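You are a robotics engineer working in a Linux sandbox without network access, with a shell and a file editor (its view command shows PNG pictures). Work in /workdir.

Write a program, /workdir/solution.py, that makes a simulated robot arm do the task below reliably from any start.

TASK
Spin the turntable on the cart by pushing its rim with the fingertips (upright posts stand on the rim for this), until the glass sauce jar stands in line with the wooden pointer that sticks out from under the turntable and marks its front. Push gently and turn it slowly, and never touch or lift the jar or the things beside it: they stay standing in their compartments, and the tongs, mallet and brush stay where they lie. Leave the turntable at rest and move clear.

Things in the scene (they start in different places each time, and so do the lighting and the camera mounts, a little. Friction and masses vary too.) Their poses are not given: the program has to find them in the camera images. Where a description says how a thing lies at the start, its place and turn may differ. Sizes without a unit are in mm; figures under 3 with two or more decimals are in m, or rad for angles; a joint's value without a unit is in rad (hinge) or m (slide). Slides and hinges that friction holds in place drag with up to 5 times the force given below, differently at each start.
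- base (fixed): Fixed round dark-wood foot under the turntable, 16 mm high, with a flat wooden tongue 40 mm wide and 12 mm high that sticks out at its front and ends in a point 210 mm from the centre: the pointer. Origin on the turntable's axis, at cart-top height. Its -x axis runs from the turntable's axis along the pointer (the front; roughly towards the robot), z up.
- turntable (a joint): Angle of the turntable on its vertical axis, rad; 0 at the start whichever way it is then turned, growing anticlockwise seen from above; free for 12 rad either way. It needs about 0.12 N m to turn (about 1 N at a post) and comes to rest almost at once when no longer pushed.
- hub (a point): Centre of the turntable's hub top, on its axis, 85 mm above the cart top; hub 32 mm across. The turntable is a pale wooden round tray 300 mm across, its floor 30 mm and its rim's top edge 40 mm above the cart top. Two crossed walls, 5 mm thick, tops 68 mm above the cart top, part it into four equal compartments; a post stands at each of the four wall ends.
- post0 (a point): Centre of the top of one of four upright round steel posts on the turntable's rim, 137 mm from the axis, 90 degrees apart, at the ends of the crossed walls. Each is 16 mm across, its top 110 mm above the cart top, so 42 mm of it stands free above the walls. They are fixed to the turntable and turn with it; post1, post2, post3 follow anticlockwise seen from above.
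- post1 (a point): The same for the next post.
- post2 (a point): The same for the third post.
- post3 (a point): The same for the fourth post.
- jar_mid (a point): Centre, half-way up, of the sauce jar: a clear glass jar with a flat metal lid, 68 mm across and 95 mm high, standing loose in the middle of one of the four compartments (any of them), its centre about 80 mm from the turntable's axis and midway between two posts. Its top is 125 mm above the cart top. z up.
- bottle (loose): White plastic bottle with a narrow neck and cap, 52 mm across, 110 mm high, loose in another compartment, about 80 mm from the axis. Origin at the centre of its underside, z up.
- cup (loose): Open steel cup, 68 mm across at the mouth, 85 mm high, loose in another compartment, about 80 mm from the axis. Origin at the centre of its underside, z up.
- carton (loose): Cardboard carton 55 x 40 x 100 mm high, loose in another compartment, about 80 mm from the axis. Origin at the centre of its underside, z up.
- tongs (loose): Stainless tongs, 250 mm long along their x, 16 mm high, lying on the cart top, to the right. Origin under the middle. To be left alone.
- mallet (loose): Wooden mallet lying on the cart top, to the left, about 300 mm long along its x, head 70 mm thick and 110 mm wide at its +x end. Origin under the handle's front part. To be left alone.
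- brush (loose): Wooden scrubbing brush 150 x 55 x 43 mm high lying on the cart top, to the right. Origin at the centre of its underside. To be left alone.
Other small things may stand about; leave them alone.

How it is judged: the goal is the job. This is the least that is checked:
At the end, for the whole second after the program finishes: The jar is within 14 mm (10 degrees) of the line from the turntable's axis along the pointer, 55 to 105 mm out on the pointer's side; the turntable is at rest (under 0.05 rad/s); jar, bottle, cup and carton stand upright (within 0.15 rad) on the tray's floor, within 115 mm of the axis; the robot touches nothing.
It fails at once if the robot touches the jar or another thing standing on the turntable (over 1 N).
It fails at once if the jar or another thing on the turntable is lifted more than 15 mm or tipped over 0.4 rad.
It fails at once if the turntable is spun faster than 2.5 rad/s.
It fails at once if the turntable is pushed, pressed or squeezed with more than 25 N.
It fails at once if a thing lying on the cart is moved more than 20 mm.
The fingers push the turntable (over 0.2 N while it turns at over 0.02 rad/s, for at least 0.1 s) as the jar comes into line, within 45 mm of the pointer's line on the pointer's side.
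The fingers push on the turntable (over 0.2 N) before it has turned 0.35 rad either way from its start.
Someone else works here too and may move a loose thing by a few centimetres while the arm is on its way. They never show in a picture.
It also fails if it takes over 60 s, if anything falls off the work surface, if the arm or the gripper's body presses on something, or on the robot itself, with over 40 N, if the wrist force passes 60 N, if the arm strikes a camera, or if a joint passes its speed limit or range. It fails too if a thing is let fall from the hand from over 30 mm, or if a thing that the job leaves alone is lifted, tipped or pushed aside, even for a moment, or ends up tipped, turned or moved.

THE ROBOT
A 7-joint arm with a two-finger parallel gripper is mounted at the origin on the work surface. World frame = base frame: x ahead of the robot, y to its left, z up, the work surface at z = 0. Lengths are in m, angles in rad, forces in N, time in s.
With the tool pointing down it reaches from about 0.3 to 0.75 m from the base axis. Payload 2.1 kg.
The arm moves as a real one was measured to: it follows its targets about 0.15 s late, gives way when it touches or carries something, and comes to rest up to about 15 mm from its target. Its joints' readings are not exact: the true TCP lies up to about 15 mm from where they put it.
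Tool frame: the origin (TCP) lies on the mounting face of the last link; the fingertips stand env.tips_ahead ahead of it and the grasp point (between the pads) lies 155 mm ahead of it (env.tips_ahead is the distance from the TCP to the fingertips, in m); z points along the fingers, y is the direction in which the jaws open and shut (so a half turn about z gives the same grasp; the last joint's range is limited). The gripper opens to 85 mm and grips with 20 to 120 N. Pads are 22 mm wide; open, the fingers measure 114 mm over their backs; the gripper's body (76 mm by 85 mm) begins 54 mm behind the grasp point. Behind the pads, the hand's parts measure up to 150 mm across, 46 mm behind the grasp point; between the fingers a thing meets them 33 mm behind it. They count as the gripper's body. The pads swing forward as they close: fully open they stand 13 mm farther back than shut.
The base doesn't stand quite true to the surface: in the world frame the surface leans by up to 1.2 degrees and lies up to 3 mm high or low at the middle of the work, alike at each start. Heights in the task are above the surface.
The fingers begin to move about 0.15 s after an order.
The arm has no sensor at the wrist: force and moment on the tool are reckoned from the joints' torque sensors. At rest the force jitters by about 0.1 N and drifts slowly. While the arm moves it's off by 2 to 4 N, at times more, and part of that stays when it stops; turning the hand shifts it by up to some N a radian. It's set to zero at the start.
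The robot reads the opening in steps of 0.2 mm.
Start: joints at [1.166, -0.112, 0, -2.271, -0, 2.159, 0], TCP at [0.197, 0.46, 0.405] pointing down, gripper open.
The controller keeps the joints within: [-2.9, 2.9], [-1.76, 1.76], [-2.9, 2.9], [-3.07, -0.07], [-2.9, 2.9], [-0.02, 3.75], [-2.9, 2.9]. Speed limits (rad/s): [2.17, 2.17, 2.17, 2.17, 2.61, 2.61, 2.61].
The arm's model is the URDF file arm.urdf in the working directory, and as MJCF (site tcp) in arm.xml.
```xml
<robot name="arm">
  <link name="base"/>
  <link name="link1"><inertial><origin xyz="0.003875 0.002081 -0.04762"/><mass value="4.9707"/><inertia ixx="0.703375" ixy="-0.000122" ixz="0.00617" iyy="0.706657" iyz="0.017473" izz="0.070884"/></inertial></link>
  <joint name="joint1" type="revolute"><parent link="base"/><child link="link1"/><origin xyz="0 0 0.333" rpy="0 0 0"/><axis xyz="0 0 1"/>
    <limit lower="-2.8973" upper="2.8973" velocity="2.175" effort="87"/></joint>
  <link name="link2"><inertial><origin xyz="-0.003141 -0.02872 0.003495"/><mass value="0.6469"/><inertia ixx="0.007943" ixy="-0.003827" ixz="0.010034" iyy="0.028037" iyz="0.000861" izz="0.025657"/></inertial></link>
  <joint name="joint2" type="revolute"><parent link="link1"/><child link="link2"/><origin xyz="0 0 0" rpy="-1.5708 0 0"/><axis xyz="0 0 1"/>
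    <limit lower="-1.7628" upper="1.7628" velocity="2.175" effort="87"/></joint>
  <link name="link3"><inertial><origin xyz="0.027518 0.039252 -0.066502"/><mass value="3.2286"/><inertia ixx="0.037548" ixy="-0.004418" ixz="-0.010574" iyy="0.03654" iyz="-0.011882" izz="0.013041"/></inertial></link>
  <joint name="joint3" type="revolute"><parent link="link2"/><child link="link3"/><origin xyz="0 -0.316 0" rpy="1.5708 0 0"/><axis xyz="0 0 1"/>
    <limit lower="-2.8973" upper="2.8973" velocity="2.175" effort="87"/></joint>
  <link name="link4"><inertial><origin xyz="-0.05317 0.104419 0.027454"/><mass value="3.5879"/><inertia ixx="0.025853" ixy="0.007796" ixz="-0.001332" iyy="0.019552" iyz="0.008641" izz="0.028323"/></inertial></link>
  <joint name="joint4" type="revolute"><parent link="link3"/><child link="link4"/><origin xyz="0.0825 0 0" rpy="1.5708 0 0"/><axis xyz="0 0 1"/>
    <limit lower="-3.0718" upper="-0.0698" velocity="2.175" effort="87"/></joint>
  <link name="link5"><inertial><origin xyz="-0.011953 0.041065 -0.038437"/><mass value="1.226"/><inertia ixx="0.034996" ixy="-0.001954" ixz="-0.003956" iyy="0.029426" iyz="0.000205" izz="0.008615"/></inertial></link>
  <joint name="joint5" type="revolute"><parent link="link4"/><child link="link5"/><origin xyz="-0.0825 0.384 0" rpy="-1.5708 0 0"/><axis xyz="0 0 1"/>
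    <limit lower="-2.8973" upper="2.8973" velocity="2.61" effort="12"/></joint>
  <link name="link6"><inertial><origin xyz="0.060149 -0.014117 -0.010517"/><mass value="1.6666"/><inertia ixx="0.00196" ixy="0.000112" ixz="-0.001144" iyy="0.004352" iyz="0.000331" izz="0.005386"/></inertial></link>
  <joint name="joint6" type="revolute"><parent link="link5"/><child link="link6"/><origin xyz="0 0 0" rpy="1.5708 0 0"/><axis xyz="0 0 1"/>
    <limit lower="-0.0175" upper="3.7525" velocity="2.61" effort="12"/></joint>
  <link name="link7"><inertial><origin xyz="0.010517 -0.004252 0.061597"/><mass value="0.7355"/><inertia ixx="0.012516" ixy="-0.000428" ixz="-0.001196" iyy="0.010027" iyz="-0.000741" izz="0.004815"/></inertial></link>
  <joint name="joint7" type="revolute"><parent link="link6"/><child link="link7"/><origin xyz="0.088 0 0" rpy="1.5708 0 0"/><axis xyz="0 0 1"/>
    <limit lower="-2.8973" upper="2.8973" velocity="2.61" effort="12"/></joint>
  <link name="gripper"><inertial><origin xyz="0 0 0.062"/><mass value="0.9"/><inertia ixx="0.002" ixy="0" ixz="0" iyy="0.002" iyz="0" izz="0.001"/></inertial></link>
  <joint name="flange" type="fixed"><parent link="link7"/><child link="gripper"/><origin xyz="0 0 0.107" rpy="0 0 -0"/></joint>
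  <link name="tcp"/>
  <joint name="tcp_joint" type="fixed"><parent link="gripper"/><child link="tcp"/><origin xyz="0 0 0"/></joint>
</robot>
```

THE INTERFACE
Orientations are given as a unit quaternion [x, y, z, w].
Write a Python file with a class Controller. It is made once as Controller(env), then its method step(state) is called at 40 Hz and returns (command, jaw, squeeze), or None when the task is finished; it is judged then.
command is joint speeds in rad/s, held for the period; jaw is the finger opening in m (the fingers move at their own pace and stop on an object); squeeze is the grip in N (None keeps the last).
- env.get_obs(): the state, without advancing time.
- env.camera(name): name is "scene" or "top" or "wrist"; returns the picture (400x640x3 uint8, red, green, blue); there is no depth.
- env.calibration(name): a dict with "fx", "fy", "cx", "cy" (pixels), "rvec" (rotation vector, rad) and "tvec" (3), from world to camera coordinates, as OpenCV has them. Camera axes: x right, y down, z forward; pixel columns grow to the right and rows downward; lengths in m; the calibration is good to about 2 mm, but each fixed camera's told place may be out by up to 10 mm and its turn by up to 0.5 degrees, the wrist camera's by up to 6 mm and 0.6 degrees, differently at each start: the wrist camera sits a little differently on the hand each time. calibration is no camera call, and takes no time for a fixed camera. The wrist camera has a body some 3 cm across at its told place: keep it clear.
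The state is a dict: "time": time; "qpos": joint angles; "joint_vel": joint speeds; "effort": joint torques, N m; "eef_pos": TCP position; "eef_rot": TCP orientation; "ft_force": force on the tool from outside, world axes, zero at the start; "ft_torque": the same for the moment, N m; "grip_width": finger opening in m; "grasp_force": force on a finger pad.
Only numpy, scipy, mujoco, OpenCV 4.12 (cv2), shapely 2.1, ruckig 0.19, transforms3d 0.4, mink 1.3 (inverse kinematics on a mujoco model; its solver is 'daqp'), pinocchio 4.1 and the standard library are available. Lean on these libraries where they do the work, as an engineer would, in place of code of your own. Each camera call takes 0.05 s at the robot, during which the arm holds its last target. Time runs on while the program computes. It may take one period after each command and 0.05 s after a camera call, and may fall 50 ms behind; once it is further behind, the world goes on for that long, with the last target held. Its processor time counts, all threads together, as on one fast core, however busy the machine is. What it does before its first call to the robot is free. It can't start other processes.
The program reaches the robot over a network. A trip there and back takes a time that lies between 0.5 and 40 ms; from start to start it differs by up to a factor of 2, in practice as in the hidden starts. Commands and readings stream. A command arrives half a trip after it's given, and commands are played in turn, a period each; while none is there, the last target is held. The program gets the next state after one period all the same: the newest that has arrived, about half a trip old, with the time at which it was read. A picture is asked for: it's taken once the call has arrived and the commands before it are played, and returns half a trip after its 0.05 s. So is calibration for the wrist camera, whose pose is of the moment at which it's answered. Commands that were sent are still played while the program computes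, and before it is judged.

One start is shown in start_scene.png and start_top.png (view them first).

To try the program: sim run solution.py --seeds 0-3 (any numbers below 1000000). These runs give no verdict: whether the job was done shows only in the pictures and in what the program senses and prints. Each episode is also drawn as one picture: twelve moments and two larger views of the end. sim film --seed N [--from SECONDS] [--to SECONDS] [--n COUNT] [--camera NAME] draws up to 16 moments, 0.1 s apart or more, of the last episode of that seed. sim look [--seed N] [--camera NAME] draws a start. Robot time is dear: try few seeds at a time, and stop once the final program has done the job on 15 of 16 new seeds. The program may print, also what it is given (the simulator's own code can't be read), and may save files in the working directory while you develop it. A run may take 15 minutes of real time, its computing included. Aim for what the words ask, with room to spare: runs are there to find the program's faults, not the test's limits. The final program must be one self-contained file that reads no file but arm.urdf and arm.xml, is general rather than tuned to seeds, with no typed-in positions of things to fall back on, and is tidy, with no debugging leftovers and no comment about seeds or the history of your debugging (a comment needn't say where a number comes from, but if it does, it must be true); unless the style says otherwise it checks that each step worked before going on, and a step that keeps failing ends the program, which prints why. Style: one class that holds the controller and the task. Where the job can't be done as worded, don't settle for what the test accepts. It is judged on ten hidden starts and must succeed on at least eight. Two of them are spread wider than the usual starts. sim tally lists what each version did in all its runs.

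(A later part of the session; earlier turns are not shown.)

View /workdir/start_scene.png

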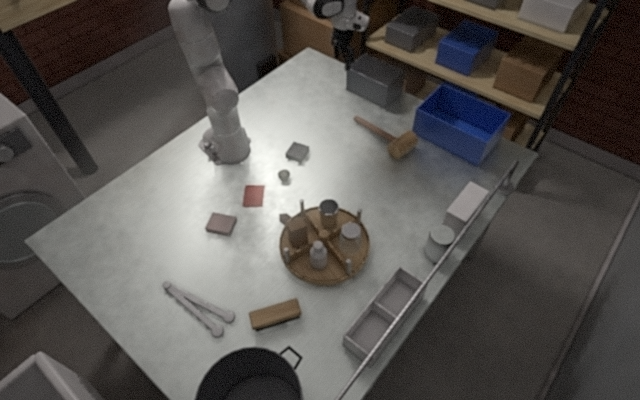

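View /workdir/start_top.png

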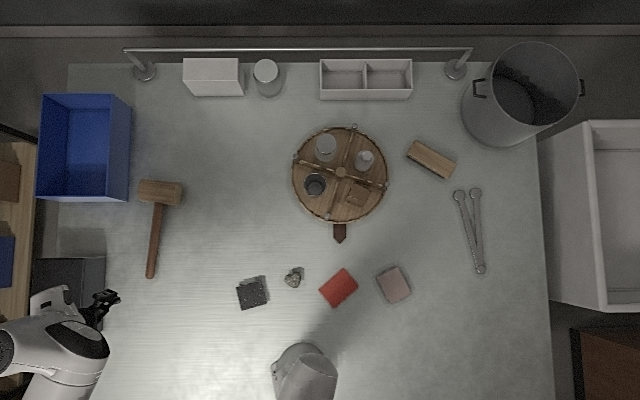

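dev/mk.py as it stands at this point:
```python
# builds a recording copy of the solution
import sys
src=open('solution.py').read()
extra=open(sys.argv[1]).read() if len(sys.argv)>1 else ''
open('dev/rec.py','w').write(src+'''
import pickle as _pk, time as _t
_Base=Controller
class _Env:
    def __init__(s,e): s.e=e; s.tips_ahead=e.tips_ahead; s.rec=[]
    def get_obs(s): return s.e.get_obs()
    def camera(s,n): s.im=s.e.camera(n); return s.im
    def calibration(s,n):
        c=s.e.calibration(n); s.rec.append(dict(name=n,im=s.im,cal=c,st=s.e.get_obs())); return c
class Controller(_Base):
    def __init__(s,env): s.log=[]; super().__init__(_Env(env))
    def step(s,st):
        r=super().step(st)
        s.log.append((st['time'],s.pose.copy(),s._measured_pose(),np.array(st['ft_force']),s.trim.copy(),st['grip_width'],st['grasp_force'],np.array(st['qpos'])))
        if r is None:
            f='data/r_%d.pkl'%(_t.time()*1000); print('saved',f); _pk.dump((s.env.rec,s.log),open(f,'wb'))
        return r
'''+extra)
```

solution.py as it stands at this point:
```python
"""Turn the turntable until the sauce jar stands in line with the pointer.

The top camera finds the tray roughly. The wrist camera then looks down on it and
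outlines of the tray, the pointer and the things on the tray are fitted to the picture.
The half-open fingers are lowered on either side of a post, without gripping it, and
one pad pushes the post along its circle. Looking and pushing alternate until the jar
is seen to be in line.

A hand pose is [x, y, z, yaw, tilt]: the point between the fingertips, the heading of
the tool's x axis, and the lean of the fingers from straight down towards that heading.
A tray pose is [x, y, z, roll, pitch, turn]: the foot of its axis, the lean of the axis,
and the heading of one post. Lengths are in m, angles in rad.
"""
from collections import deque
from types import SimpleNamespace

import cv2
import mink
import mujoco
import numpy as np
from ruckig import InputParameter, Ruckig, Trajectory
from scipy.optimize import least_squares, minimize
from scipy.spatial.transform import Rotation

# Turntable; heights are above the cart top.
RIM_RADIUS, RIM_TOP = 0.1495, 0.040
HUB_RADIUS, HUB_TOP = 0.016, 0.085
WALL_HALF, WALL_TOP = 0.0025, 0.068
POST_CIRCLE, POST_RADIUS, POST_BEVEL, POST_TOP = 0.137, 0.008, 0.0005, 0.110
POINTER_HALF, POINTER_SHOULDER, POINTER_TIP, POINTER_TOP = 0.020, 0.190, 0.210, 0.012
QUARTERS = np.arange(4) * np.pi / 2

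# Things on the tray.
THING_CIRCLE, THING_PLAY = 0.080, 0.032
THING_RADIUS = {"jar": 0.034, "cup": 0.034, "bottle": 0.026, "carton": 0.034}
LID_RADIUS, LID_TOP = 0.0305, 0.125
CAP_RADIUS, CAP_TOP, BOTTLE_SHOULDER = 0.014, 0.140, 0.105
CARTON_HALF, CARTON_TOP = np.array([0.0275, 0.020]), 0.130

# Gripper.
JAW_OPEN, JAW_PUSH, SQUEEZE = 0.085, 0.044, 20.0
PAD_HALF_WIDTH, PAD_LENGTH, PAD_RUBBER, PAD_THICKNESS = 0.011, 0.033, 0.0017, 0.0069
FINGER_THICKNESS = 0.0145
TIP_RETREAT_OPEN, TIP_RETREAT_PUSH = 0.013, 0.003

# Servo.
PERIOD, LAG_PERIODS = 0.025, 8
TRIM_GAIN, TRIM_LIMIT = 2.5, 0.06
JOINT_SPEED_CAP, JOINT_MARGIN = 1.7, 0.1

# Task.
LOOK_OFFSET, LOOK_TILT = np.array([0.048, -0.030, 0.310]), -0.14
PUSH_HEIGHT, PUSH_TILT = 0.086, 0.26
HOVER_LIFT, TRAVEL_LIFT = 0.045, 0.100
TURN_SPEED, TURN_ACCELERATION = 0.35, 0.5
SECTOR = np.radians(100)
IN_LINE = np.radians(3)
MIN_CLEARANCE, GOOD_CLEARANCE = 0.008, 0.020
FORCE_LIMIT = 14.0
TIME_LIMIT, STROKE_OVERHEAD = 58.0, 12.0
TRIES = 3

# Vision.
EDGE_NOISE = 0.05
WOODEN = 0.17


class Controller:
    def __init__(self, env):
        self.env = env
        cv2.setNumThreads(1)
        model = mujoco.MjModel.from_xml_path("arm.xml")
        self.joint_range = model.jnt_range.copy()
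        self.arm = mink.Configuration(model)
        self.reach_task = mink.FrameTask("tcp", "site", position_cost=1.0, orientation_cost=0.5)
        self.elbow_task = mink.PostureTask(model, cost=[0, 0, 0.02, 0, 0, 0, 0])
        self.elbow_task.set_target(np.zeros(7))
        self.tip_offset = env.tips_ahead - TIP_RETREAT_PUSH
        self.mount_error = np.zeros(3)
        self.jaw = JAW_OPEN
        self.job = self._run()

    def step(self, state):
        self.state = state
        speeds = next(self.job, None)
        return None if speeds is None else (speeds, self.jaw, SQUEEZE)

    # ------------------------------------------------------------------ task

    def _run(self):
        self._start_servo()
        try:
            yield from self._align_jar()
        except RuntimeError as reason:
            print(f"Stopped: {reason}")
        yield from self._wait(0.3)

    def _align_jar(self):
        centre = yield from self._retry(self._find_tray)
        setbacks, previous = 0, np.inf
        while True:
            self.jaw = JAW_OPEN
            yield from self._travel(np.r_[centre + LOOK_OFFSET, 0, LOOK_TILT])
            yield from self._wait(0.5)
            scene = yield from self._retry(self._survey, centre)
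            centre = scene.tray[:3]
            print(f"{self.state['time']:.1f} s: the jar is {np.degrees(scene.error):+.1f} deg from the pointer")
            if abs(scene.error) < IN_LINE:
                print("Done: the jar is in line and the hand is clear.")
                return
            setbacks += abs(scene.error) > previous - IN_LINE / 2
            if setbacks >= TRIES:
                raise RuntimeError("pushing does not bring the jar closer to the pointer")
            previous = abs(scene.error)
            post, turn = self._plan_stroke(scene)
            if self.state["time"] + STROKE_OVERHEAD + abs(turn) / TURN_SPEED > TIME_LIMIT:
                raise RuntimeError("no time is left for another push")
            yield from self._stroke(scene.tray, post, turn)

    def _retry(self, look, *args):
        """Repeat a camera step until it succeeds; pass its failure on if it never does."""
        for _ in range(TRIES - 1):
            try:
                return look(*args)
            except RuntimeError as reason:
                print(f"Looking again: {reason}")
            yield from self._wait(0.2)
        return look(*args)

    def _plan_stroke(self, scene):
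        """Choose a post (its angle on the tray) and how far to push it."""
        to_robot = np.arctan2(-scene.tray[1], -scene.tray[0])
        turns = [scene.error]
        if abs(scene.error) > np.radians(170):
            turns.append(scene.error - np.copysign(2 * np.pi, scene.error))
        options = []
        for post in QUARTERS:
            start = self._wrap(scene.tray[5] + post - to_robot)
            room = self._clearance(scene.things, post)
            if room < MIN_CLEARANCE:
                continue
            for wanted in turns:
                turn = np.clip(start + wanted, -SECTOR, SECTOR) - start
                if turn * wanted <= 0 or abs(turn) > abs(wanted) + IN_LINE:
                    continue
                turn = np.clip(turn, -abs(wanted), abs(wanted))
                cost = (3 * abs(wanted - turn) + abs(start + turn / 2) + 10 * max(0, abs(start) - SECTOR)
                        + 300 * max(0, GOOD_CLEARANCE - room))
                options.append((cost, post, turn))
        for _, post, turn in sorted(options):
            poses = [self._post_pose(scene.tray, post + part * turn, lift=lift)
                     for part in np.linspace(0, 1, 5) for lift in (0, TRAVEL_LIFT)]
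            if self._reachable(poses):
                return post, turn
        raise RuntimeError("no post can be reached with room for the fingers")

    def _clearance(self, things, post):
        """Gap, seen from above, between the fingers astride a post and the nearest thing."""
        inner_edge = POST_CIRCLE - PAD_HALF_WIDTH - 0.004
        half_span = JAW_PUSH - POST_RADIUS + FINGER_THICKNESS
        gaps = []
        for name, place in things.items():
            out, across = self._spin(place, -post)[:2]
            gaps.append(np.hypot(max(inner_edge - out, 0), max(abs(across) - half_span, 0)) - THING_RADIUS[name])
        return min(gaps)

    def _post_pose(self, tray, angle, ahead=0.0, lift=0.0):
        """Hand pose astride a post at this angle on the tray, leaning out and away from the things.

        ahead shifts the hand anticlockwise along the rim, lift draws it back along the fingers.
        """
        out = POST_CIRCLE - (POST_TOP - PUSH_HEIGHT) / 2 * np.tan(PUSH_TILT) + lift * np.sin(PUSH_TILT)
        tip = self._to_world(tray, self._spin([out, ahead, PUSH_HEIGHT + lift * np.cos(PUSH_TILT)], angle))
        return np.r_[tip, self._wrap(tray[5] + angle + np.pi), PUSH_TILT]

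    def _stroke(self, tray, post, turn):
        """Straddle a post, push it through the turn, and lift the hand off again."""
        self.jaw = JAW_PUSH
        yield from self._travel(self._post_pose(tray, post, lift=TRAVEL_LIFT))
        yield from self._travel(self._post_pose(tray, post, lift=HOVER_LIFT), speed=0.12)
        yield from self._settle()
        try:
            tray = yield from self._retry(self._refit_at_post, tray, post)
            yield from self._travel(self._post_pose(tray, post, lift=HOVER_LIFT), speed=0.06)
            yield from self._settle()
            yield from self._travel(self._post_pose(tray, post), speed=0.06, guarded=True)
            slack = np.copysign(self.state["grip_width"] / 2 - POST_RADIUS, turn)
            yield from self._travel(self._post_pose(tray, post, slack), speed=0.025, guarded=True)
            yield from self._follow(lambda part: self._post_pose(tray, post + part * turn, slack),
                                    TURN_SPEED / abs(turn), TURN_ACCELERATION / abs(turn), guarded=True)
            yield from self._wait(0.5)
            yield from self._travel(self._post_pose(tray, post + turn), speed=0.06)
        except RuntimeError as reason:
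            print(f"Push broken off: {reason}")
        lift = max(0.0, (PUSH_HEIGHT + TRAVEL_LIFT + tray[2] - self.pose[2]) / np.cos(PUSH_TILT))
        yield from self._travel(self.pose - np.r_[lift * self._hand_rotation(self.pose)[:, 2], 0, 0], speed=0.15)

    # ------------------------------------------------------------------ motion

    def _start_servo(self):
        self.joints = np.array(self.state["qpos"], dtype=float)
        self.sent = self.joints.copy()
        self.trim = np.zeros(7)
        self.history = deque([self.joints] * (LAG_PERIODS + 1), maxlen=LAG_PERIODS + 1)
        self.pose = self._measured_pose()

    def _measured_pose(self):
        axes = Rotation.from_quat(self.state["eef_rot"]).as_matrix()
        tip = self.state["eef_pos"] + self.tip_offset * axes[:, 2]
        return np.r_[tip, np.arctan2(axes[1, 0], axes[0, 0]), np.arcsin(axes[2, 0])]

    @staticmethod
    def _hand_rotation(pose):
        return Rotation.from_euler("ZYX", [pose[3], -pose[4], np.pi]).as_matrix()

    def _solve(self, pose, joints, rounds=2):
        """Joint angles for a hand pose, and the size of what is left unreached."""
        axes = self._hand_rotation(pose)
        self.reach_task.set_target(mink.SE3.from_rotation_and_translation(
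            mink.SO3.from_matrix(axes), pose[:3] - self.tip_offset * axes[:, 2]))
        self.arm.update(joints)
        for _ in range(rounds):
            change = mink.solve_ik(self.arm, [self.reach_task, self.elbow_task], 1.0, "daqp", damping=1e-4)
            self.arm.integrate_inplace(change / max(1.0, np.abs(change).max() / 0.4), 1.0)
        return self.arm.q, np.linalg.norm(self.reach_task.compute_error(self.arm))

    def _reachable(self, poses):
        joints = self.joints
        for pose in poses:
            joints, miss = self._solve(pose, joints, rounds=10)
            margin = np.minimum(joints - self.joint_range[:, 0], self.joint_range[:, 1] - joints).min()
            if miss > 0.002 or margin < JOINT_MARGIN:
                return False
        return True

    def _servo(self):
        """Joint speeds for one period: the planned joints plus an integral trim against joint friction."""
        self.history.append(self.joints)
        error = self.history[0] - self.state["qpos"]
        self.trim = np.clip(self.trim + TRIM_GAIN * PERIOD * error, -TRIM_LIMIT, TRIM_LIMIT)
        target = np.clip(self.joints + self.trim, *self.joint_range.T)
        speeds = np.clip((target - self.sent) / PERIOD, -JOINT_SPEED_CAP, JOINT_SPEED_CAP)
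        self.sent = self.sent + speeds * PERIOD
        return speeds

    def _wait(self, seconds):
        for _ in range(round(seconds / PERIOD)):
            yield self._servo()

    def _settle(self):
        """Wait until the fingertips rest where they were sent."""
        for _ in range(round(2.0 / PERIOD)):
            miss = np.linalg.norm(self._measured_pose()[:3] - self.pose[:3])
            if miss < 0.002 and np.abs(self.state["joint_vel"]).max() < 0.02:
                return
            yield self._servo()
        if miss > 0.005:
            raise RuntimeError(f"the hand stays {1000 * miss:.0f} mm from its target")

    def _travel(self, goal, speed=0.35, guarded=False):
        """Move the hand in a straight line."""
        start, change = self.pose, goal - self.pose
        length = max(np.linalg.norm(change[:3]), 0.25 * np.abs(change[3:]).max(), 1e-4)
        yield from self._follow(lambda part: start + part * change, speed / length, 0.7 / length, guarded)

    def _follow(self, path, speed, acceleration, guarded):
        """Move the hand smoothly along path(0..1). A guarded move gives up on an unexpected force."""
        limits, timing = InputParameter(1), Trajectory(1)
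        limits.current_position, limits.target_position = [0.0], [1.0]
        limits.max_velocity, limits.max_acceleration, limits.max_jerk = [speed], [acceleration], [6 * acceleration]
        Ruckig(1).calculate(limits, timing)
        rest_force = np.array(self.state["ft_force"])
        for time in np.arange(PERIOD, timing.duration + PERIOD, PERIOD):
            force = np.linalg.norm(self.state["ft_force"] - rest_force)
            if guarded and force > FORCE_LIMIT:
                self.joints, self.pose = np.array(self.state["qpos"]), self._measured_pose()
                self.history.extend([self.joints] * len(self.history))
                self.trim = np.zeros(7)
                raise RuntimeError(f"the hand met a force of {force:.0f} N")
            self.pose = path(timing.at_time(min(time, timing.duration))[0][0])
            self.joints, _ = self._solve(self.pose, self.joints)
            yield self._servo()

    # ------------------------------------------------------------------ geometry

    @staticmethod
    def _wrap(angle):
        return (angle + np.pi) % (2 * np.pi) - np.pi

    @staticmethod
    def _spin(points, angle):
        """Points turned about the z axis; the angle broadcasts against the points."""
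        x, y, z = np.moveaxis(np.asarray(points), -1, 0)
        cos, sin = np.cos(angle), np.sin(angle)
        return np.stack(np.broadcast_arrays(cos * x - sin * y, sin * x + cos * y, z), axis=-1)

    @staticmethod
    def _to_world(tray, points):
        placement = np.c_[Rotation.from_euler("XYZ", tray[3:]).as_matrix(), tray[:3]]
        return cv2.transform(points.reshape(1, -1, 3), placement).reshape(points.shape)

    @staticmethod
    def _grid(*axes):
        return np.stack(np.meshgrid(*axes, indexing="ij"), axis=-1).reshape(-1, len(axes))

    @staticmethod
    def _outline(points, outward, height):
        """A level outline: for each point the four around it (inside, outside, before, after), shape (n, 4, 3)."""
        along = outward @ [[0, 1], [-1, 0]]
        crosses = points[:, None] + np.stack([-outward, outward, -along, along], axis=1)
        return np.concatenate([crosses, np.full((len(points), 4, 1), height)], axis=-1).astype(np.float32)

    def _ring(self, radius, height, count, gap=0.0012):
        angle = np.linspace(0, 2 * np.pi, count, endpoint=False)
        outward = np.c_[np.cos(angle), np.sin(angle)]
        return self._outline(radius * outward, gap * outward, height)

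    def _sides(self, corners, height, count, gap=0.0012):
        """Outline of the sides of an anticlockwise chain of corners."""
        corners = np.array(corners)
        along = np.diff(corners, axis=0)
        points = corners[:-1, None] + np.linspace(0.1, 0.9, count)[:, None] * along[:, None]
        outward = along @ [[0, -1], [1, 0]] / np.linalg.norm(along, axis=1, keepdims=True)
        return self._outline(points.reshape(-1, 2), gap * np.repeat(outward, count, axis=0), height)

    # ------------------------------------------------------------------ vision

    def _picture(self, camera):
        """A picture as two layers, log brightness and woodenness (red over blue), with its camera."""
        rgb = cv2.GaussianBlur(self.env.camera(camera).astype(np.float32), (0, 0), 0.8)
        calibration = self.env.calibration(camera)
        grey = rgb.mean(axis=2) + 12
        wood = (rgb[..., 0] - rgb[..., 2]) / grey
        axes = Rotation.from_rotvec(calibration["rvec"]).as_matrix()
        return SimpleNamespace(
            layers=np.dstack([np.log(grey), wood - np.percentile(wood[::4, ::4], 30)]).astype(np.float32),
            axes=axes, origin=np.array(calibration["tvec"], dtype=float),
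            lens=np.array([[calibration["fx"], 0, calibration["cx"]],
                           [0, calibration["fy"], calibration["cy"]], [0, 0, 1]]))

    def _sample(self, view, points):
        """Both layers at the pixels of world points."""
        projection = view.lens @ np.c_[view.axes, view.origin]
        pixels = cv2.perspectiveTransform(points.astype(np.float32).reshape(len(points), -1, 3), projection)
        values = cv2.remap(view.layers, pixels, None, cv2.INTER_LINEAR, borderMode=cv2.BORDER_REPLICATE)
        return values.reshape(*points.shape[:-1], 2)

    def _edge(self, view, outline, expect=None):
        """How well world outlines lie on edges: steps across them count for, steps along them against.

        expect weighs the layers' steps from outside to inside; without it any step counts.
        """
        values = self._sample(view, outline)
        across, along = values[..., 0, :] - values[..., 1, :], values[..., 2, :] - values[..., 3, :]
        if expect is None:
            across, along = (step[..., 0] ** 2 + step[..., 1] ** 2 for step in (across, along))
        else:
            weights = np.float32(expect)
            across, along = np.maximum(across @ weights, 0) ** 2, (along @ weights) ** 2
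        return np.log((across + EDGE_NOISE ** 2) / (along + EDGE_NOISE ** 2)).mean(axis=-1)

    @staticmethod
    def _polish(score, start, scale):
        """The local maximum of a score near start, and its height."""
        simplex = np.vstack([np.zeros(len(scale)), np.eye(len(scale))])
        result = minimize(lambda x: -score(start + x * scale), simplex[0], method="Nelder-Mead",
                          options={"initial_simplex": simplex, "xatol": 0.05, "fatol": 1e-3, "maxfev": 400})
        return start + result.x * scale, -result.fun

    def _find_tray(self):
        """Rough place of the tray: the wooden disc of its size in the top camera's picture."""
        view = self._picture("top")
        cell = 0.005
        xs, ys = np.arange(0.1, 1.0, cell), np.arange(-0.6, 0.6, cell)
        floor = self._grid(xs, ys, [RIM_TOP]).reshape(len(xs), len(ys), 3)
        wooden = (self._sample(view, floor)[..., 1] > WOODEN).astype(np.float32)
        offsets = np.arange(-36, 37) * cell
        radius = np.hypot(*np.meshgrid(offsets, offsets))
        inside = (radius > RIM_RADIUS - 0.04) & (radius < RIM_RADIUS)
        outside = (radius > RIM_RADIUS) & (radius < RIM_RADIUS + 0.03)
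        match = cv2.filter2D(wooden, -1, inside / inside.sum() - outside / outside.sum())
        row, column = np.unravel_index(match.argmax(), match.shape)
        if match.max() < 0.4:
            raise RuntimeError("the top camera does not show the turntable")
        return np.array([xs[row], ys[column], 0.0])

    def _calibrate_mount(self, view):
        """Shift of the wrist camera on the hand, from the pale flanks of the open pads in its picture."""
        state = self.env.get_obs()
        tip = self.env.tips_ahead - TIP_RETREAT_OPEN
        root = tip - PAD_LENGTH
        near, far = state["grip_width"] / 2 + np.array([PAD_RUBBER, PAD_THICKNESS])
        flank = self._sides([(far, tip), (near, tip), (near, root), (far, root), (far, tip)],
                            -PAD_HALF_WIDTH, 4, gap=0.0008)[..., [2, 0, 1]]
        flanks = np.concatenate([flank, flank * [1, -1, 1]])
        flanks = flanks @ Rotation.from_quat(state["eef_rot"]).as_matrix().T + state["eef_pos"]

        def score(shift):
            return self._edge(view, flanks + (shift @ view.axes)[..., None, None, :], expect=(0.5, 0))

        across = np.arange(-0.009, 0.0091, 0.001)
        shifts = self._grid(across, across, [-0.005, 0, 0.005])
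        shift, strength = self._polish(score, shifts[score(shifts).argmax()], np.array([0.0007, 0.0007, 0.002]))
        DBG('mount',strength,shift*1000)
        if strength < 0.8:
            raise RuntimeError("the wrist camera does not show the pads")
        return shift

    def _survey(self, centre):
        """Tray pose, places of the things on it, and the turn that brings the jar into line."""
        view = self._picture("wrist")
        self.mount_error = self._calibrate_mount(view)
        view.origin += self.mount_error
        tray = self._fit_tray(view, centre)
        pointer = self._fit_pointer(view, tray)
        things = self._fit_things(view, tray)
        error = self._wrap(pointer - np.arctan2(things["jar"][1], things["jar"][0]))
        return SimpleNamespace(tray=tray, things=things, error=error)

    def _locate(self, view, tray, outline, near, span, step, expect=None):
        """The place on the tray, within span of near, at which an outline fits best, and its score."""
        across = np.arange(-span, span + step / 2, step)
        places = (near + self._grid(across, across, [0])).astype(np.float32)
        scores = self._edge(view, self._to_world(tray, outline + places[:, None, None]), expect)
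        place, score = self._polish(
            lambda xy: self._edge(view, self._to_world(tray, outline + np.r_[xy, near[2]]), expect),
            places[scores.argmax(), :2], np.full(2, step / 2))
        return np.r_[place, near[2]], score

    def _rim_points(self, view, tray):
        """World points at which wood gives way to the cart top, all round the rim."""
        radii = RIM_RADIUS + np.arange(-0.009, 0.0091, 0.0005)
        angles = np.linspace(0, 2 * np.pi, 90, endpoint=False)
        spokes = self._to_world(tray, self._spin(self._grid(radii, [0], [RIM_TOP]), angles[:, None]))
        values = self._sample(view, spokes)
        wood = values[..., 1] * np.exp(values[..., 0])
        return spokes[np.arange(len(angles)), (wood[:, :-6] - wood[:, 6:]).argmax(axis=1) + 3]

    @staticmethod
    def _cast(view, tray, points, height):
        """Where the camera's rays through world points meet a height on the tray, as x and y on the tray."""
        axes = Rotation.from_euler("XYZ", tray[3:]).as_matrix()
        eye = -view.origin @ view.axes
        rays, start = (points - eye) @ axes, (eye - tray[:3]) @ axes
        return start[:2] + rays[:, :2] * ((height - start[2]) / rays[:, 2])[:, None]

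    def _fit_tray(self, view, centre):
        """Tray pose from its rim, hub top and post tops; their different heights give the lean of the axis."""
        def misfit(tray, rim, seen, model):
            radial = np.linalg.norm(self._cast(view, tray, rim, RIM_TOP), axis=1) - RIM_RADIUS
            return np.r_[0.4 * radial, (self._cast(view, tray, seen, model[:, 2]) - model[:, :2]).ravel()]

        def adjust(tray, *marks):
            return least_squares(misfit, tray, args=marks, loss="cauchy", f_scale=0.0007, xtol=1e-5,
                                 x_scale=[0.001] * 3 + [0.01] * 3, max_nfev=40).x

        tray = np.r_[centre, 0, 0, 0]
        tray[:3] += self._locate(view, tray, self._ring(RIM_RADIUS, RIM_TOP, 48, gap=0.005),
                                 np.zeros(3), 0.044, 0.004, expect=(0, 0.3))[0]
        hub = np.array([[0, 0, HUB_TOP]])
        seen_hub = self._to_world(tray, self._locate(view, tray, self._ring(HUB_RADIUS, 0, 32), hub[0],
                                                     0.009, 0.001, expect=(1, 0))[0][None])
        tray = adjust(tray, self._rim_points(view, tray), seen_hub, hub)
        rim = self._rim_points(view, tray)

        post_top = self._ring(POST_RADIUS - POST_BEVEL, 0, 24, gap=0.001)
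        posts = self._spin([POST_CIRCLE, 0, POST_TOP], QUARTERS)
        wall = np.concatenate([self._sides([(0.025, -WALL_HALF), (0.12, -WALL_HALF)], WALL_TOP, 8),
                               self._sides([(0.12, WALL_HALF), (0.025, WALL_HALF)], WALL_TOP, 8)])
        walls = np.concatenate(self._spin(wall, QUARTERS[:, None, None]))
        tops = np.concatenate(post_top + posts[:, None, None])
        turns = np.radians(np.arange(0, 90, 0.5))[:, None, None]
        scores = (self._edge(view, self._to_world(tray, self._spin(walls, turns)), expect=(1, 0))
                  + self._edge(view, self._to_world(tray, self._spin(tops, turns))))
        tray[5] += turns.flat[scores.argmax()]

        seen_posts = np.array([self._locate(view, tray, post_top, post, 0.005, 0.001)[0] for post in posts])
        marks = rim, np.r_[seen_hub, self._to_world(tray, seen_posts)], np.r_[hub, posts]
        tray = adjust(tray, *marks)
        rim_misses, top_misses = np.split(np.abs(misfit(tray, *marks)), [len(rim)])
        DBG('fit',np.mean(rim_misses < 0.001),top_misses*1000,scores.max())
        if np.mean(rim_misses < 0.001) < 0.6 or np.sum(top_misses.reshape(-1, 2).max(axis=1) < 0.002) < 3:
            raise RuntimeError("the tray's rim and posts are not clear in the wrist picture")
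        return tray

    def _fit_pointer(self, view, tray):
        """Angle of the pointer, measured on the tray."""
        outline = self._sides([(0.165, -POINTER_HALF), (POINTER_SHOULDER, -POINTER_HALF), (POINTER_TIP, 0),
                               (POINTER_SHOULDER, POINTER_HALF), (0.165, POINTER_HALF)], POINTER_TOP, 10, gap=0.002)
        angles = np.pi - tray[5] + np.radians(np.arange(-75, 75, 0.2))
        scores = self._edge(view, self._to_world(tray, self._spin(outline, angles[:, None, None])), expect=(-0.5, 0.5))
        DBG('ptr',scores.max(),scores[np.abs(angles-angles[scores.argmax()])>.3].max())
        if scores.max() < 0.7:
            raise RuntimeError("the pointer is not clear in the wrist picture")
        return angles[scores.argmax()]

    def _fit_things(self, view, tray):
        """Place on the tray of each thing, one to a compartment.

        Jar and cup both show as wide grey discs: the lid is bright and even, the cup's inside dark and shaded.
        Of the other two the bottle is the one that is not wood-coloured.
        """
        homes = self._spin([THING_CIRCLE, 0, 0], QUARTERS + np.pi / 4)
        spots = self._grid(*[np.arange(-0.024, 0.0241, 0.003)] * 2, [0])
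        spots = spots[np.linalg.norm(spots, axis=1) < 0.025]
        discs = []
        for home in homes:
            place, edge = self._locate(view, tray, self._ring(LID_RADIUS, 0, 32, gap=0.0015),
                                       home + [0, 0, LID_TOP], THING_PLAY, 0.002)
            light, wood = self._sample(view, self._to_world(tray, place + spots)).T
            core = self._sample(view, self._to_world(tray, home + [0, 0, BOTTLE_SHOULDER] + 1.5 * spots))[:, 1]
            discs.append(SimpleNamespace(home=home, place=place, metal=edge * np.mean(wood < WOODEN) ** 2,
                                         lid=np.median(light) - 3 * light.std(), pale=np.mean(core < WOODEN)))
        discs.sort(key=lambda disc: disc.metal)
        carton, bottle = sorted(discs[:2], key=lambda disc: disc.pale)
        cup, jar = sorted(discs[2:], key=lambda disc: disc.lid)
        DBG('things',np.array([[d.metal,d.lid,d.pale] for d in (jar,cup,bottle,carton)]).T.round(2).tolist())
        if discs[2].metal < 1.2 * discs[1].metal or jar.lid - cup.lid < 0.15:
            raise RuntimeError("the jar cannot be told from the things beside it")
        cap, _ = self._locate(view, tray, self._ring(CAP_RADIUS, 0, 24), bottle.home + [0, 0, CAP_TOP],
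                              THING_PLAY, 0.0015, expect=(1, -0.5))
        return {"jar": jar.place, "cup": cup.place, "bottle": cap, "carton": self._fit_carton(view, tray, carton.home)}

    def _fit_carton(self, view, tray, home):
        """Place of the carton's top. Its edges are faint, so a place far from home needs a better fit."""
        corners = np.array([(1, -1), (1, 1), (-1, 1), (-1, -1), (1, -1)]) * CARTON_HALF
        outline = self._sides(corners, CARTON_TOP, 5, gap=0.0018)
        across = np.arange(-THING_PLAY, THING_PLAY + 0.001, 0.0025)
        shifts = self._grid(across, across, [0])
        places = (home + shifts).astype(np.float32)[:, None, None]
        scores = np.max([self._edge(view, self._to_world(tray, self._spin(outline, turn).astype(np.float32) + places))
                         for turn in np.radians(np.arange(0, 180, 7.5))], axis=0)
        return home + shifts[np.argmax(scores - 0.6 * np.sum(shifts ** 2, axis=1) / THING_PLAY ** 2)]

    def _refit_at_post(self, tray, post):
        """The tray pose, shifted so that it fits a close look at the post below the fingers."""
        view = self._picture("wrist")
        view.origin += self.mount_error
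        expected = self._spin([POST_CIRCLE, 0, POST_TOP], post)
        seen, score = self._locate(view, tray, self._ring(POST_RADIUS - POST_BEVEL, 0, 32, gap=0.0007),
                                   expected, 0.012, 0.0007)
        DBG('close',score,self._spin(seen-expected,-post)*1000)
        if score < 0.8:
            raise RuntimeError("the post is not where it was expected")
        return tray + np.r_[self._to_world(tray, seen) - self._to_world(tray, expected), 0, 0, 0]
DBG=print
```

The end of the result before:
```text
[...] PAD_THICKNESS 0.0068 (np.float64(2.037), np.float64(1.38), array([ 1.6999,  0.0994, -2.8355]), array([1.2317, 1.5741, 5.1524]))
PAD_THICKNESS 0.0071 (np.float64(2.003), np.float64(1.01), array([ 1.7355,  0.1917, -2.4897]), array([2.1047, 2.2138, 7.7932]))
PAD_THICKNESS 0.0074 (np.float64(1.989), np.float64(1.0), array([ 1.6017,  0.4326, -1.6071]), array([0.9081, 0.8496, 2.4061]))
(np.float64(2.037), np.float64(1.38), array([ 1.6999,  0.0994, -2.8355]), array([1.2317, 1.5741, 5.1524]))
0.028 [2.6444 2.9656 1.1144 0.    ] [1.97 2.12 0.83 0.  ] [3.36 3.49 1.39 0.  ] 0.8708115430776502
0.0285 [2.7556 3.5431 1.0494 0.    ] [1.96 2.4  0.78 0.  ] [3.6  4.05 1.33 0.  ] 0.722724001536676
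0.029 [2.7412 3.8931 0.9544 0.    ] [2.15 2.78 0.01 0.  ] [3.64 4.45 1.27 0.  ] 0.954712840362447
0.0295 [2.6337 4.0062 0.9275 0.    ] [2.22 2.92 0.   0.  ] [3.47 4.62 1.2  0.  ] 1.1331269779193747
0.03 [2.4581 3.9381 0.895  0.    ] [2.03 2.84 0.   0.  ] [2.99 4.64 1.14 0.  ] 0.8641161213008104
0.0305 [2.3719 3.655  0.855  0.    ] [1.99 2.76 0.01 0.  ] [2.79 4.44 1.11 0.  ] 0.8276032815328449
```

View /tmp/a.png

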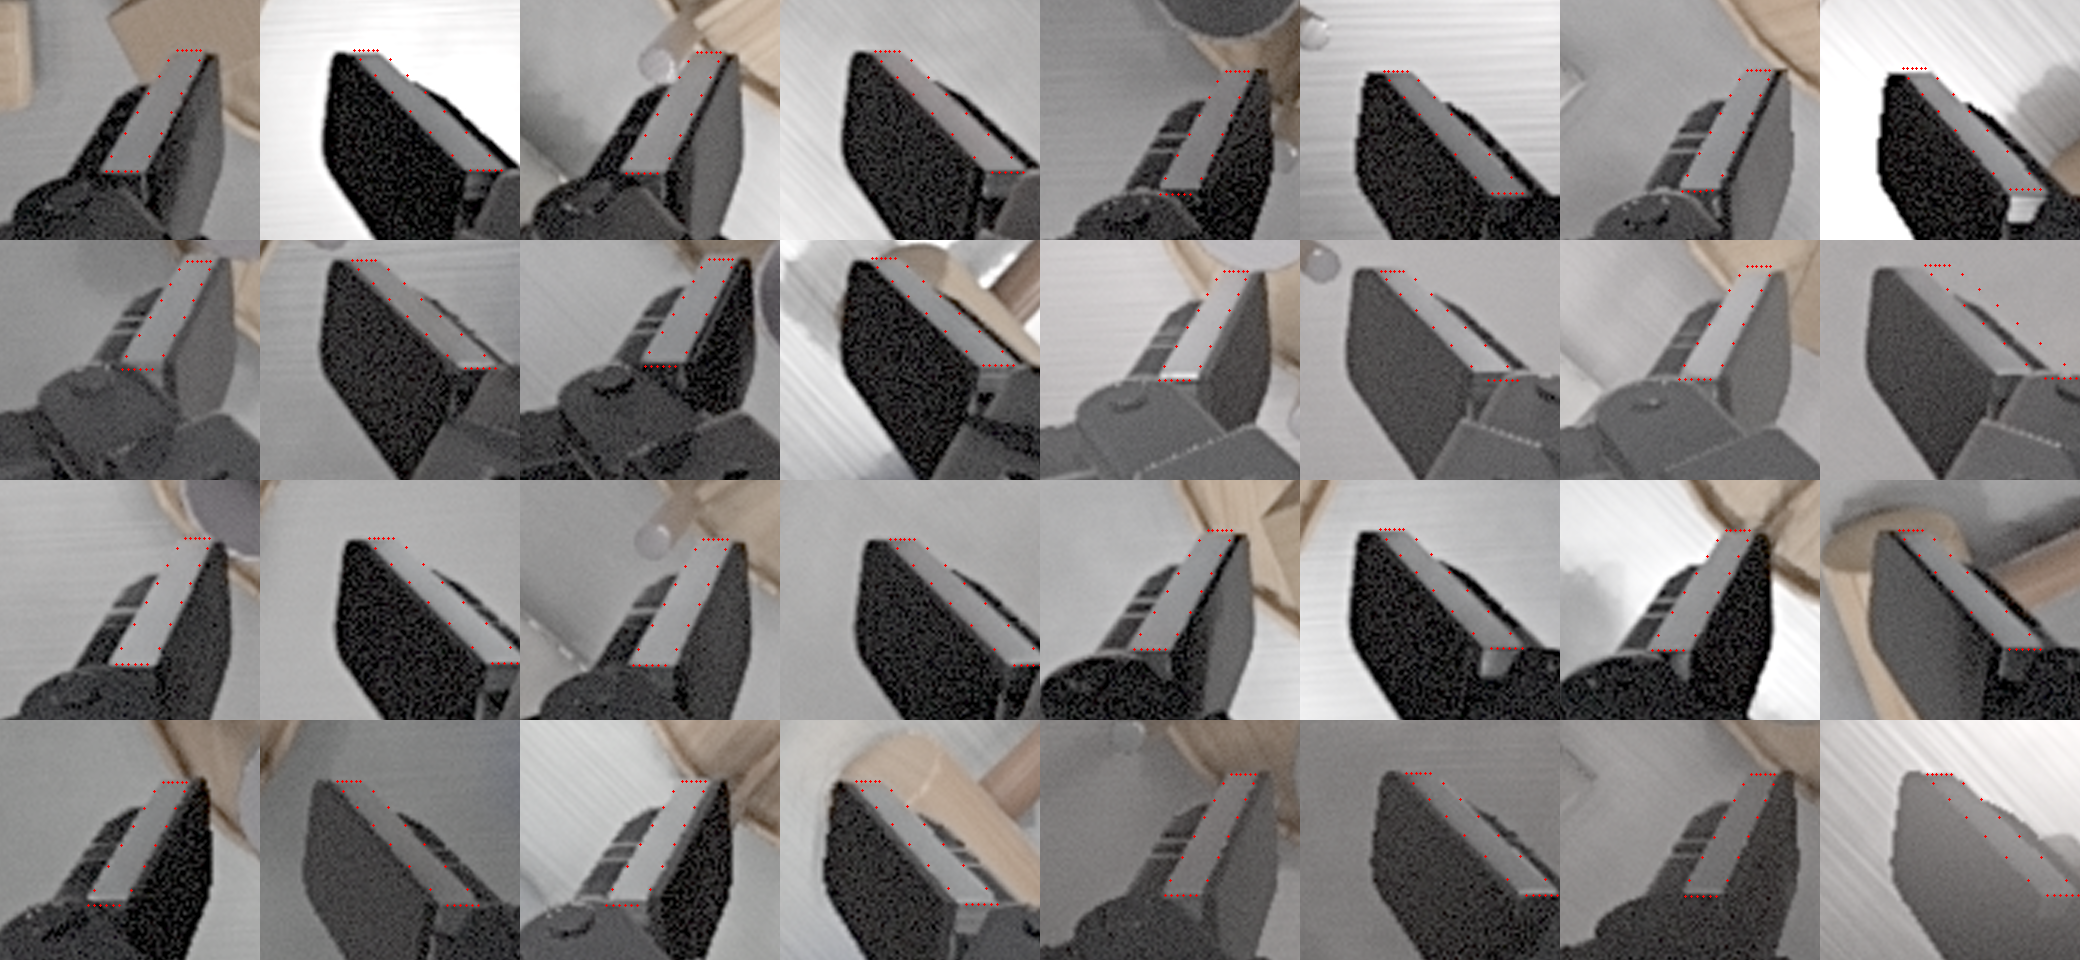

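```bash
cd /workdir; python - <<'E'
s=open('solution.py').read()
s=s.replace("PAD_HALF_WIDTH, PAD_LENGTH, PAD_RUBBER, PAD_THICKNESS = 0.011, 0.033, 0.0017, 0.0069\nFINGER_THICKNESS = 0.0145\nTIP_RETREAT_OPEN, TIP_RETREAT_PUSH = 0.013, 0.003",
"""PAD_HALF_WIDTH, FINGER_THICKNESS = 0.011, 0.0145
TIP_RETREAT = 0.003  # at JAW_PUSH, against the shut fingers
# The pale flank of a fully open pad: its ends behind the shut fingertips, its sides behind the pad's face.
FLANK_ENDS, FLANK_SIDES = np.array([0.015, 0.049]), np.array([0.0017, 0.0068])""")
s=s.replace("TIP_RETREAT_PUSH","TIP_RETREAT").replace("LID_RADIUS, LID_TOP = 0.0305","LID_RADIUS, LID_TOP = 0.029")
a=s.index("    def _calibrate_mount"); b=s.index("        tray = self._fit_tray(view, centre)")
s=s[:a]+'''    def _open_hand_picture(self):
        """A wrist picture with the fingers fully open, kept with the outlines of their pads' flanks."""
        view = self._picture("wrist")
        state = self.env.get_obs()
        tip, root = self.env.tips_ahead - FLANK_ENDS
        near, far = state["grip_width"] / 2 + FLANK_SIDES
        flank = self._sides([(far, tip), (near, tip), (near, root), (far, root), (far, tip)],
                            -PAD_HALF_WIDTH, 4, gap=0.0008)[..., [2, 0, 1]]
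        flanks = np.concatenate([flank, flank * [1, -1, 1]])
        flanks = flanks @ Rotation.from_quat(state["eef_rot"]).as_matrix().T + state["eef_pos"]
        self.pad_pictures.append((copy(view), flanks.astype(np.float32)))
        return view

    def _calibrate_mount(self):
        """The shift of the wrist camera, in its own axes, that puts the pads where its pictures show them."""
        def score(shift):
            return np.mean([self._edge(view, flanks + np.float32(shift @ view.axes)[..., None, None, :], (0.5, 0))
                            for view, flanks in self.pad_pictures], axis=0)

        across = np.arange(-0.008, 0.0081, 0.001)
        shifts = self._grid(across, across, across[::2])
        shift, strength = self._polish(score, shifts[score(shifts).argmax()], np.array([0.0005, 0.0005, 0.001]))
        DBG('mount',strength,shift*1000)
        if strength < 0.7:
            raise RuntimeError("the wrist camera does not show the pads")
        return shift

    def _survey(self, centre):
        """Tray pose, places of the things on it, and the turn that brings the jar into line."""
        view = self._open_hand_picture()
        self.mount_error = self._calibrate_mount()
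        view.origin = view.origin + self.mount_error
'''+s[b:]
s=s.replace("view.origin += self.mount_error","view.origin = view.origin + self.mount_error")
s=s.replace("from collections import deque\n","from collections import deque\nfrom copy import copy\n")
s=s.replace("        self.mount_error = np.zeros(3)\n","        self.pad_pictures = deque(maxlen=3)\n        self.mount_error = np.zeros(3)\n")
s=s.replace("        setbacks, previous","        self._open_hand_picture()\n        setbacks, previous")
s=s.replace("            yield from self._wait(0.5)\n            scene","            yield from self._settle(0.015)\n            scene")
s=s.replace('''speed=0.12)
        yield from self._settle()
        try:
''','''speed=0.12)
        try:
            yield from self._settle(0.006)
''').replace("yield from self._settle()","yield from self._settle(0.003)")
a=s.index("    def _settle"); b=s.index("    def _travel")
s=s[:a]+'''    def _settle(self, tolerance):
        """Wait until the fingertips rest within a tolerance of where they were sent."""
        yield from self._wait(LAG_PERIODS * PERIOD)
        for _ in range(round(2.5 / PERIOD)):
            miss = np.linalg.norm(self._measured_pose()[:3] - self.pose[:3])
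            if miss < tolerance and np.abs(self.state["joint_vel"]).max() < 0.025:
                return
            yield self._servo()
        raise RuntimeError(f"the hand does not come to rest at its target ({1000 * miss:.0f} mm off)")

'''+s[b:]
s=s.replace("DBG=print","np.set_printoptions(precision=3,suppress=True,linewidth=150)\nDBG=print")
s=s.replace("        return SimpleNamespace(tray=tray, things","        DBG('tray',tray,{n:(p[:2]*1000).round().tolist() for n,p in things.items()})\n        return SimpleNamespace(tray=tray, things")
s=s.replace("            yield from self._stroke(","            DBG('stroke',np.degrees([self._wrap(scene.tray[5]+post-np.pi),turn]))\n            yield from self._stroke(")
open('solution.py','w').write(s)
E
mkdir -p data/old; mv data/r_* data/old; python dev/mk.py; sim run dev/rec.py --seeds 1-3
```

```text
seed 1: ran (18.12 s, 0.23 s of it while the program computed)
  peaks (forces smoothed over 0.04 s; joint_speed as a share of its limit): {'wrist_N': 5.5, 'joint_speed': 0.94}
  printed:
    mount 2.1918065547943115 [-2.676  1.818 -0.893]
    fit 0.9333333333333333 [0.1   0.398 0.093 0.329 0.093 0.37  0.488 0.02  0.166 0.76 ] 4.290962
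    ptr 1.8579429 0.30261135
    things [[2.78, 3.98, 0.81, 0.0], [4.99, 3.77, 4.4, 4.72], [0.65, 0.85, 0.47, 0.0]]
    tray [ 0.574  0.04   0.002 -0.033 -0.021  0.233] {'jar': [-65.0, 58.0], 'cup': [57.0, -56.0], 'bottle': [-60.0, -59.0], 'carton': [57.0, 55.0]}
    2.7 s: the jar is +45.7 deg from the pointer
    stroke [13.345 45.663]
    close 2.7194931507110596 [ -3.062 -12.888   0.   ]
    mount 2.105241537094116 [-2.692  1.814 -1.22 ]
    fit 0.9666666666666667 [0.306 0.511 0.436 0.098 0.323 0.28  0.53  0.209 0.023 0.676] 2.927554
    ptr 2.2183619 0.5484396
    things [[2.84, 3.63, 0.63, 0.0], [5.05, 3.98, 4.51, 4.46], [0.67, 0.84, 0.45, 0.0]]
    tray [ 0.572  0.04   0.001 -0.031 -0.02   1.049] {'jar': [-64.0, 59.0], 'cup': [56.0, -57.0], 'bottle': [-60.0, -58.0], 'carton': [57.0, 55.0]}
    16.3 s: the jar is -0.5 deg from the pointer
    Done: the jar is in line and the hand is clear.
    saved data/r_1799217846290.pkl
seed 2: ran (18.0 s, 0.33 s of it while the program computed)
  peaks (forces smoothed over 0.04 s; joint_speed as a share of its limit): {'wrist_N': 5.26, 'joint_speed': 0.99}
  printed:
    mount 2.2336440086364746 [1.766 3.579 1.195]
    fit 0.9666666666666667 [0.7   0.198 0.525 0.359 1.435 0.274 0.062 0.348 0.37  0.022] 4.2584424
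    ptr 2.42957 0.49638224
    things [[3.22, 4.24, 1.29, 0.0], [4.77, 3.32, 3.97, 3.94], [0.68, 0.6, 0.47, 0.0]]
    tray [ 0.585 -0.01   0.003 -0.036 -0.012  1.043] {'jar': [57.0, 57.0], 'cup': [-57.0, -72.0], 'bottle': [-57.0, 53.0], 'carton': [57.0, -54.0]}
    3.2 s: the jar is +62.9 deg from the pointer
    stroke [-30.214  62.935]
    close 2.5503697395324707 [  0.784 -10.567   0.   ]
    mount 2.1908628940582275 [1.746 3.549 1.199]
    fit 0.9 [0.281 0.114 1.084 0.464 0.323 0.465 0.309 0.14  0.078 0.496] 4.4327655
    ptr 2.3743265 0.7334275
    things [[2.65, 4.16, 1.04, 0.0], [4.5, 3.28, 4.17, 4.03], [0.7, 0.6, 0.44, 0.0]]
    tray [ 0.585 -0.01   0.003 -0.03  -0.017  0.585] {'jar': [-56.0, 58.0], 'cup': [71.0, -58.0], 'bottle': [-53.0, -56.0], 'carton': [55.0, 57.0]}
    16.2 s: the jar is -0.1 deg from the pointer
    Done: the jar is in line and the hand is clear.
    saved data/r_1799217846330.pkl
seed 3: ran (36.48 s, 0.6 s of it while the program computed)
  peaks (forces smoothed over 0.04 s; joint_speed as a share of its limit): {'wrist_N': 5.72, 'joint_speed': 1.0}
  printed:
    mount 2.4757602214813232 [ 1.617 -0.47  -2.4  ]
    fit 0.9222222222222223 [0.553 0.24  0.777 0.631 0.109 0.604 0.468 0.022 0.319 0.709] 4.0528874
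    ptr 3.1173534 0.44361505
    things [[3.29, 4.49, 1.05, 0.0], [4.94, 3.41, 4.22, 4.13], [0.72, 0.83, 0.48, 0.0]]
    tray [ 0.56  -0.175  0.006 -0.041 -0.007  1.418] {'jar': [54.0, -58.0], 'cup': [54.0, 56.0], 'bottle': [-62.0, 61.0], 'carton': [-71.0, -61.0]}
    3.5 s: the jar is +150.5 deg from the pointer
    stroke [-98.743 150.498]
    close 2.0581893920898438 [ 6.717 -4.984  0.   ]
    mount 2.4440512657165527 [ 1.588 -0.469 -2.391]
    fit 0.9555555555555556 [0.634 0.211 0.569 0.224 0.034 0.816 0.223 0.141 0.035 0.864] 4.382072
    ptr 2.9264622 0.64257157
    things [[2.89, 3.97, 0.96, 0.0], [4.8, 3.54, 4.14, 3.5], [0.75, 0.86, 0.48, 0.0]]
    tray [ 0.56  -0.175  0.006 -0.044 -0.009  0.979] {'jar': [-54.0, 58.0], 'cup': [-58.0, -57.0], 'bottle': [62.0, -61.0], 'carton': [75.0, 65.0]}
    22.8 s: the jar is -4.0 deg from the pointer
    stroke [-33.919  -4.026]
    close 1.3382723331451416 [  0.226 -11.946   0.   ]
    mount 2.3705177307128906 [ 1.556 -0.452 -2.325]
    fit 0.9333333333333333 [0.458 0.027 0.551 0.003 0.096 0.698 0.427 0.073 0.02  0.746] 4.282364
    ptr 2.7068315 0.5547327
    things [[3.14, 4.0, 0.91, 0.0], [4.81, 3.52, 4.18, 3.45], [0.76, 0.86, 0.48, 0.0]]
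    tray [ 0.56  -0.175  0.006 -0.044 -0.01   0.919] {'jar': [-54.0, 59.0], 'cup': [-58.0, -57.0], 'bottle': [62.0, -61.0], 'carton': [75.0, 65.0]}
    34.6 s: the jar is -0.2 deg from the pointer
    Done: the jar is in line and the hand is clear.
    saved data/r_1799217869447.pkl
seed 1 drawn, picture: /workdir/pics/film_13_1.png
seed 2 drawn, picture: /workdir/pics/film_13_2.png
seed 3 drawn, picture: /workdir/pics/film_13_3.png
3 run
```

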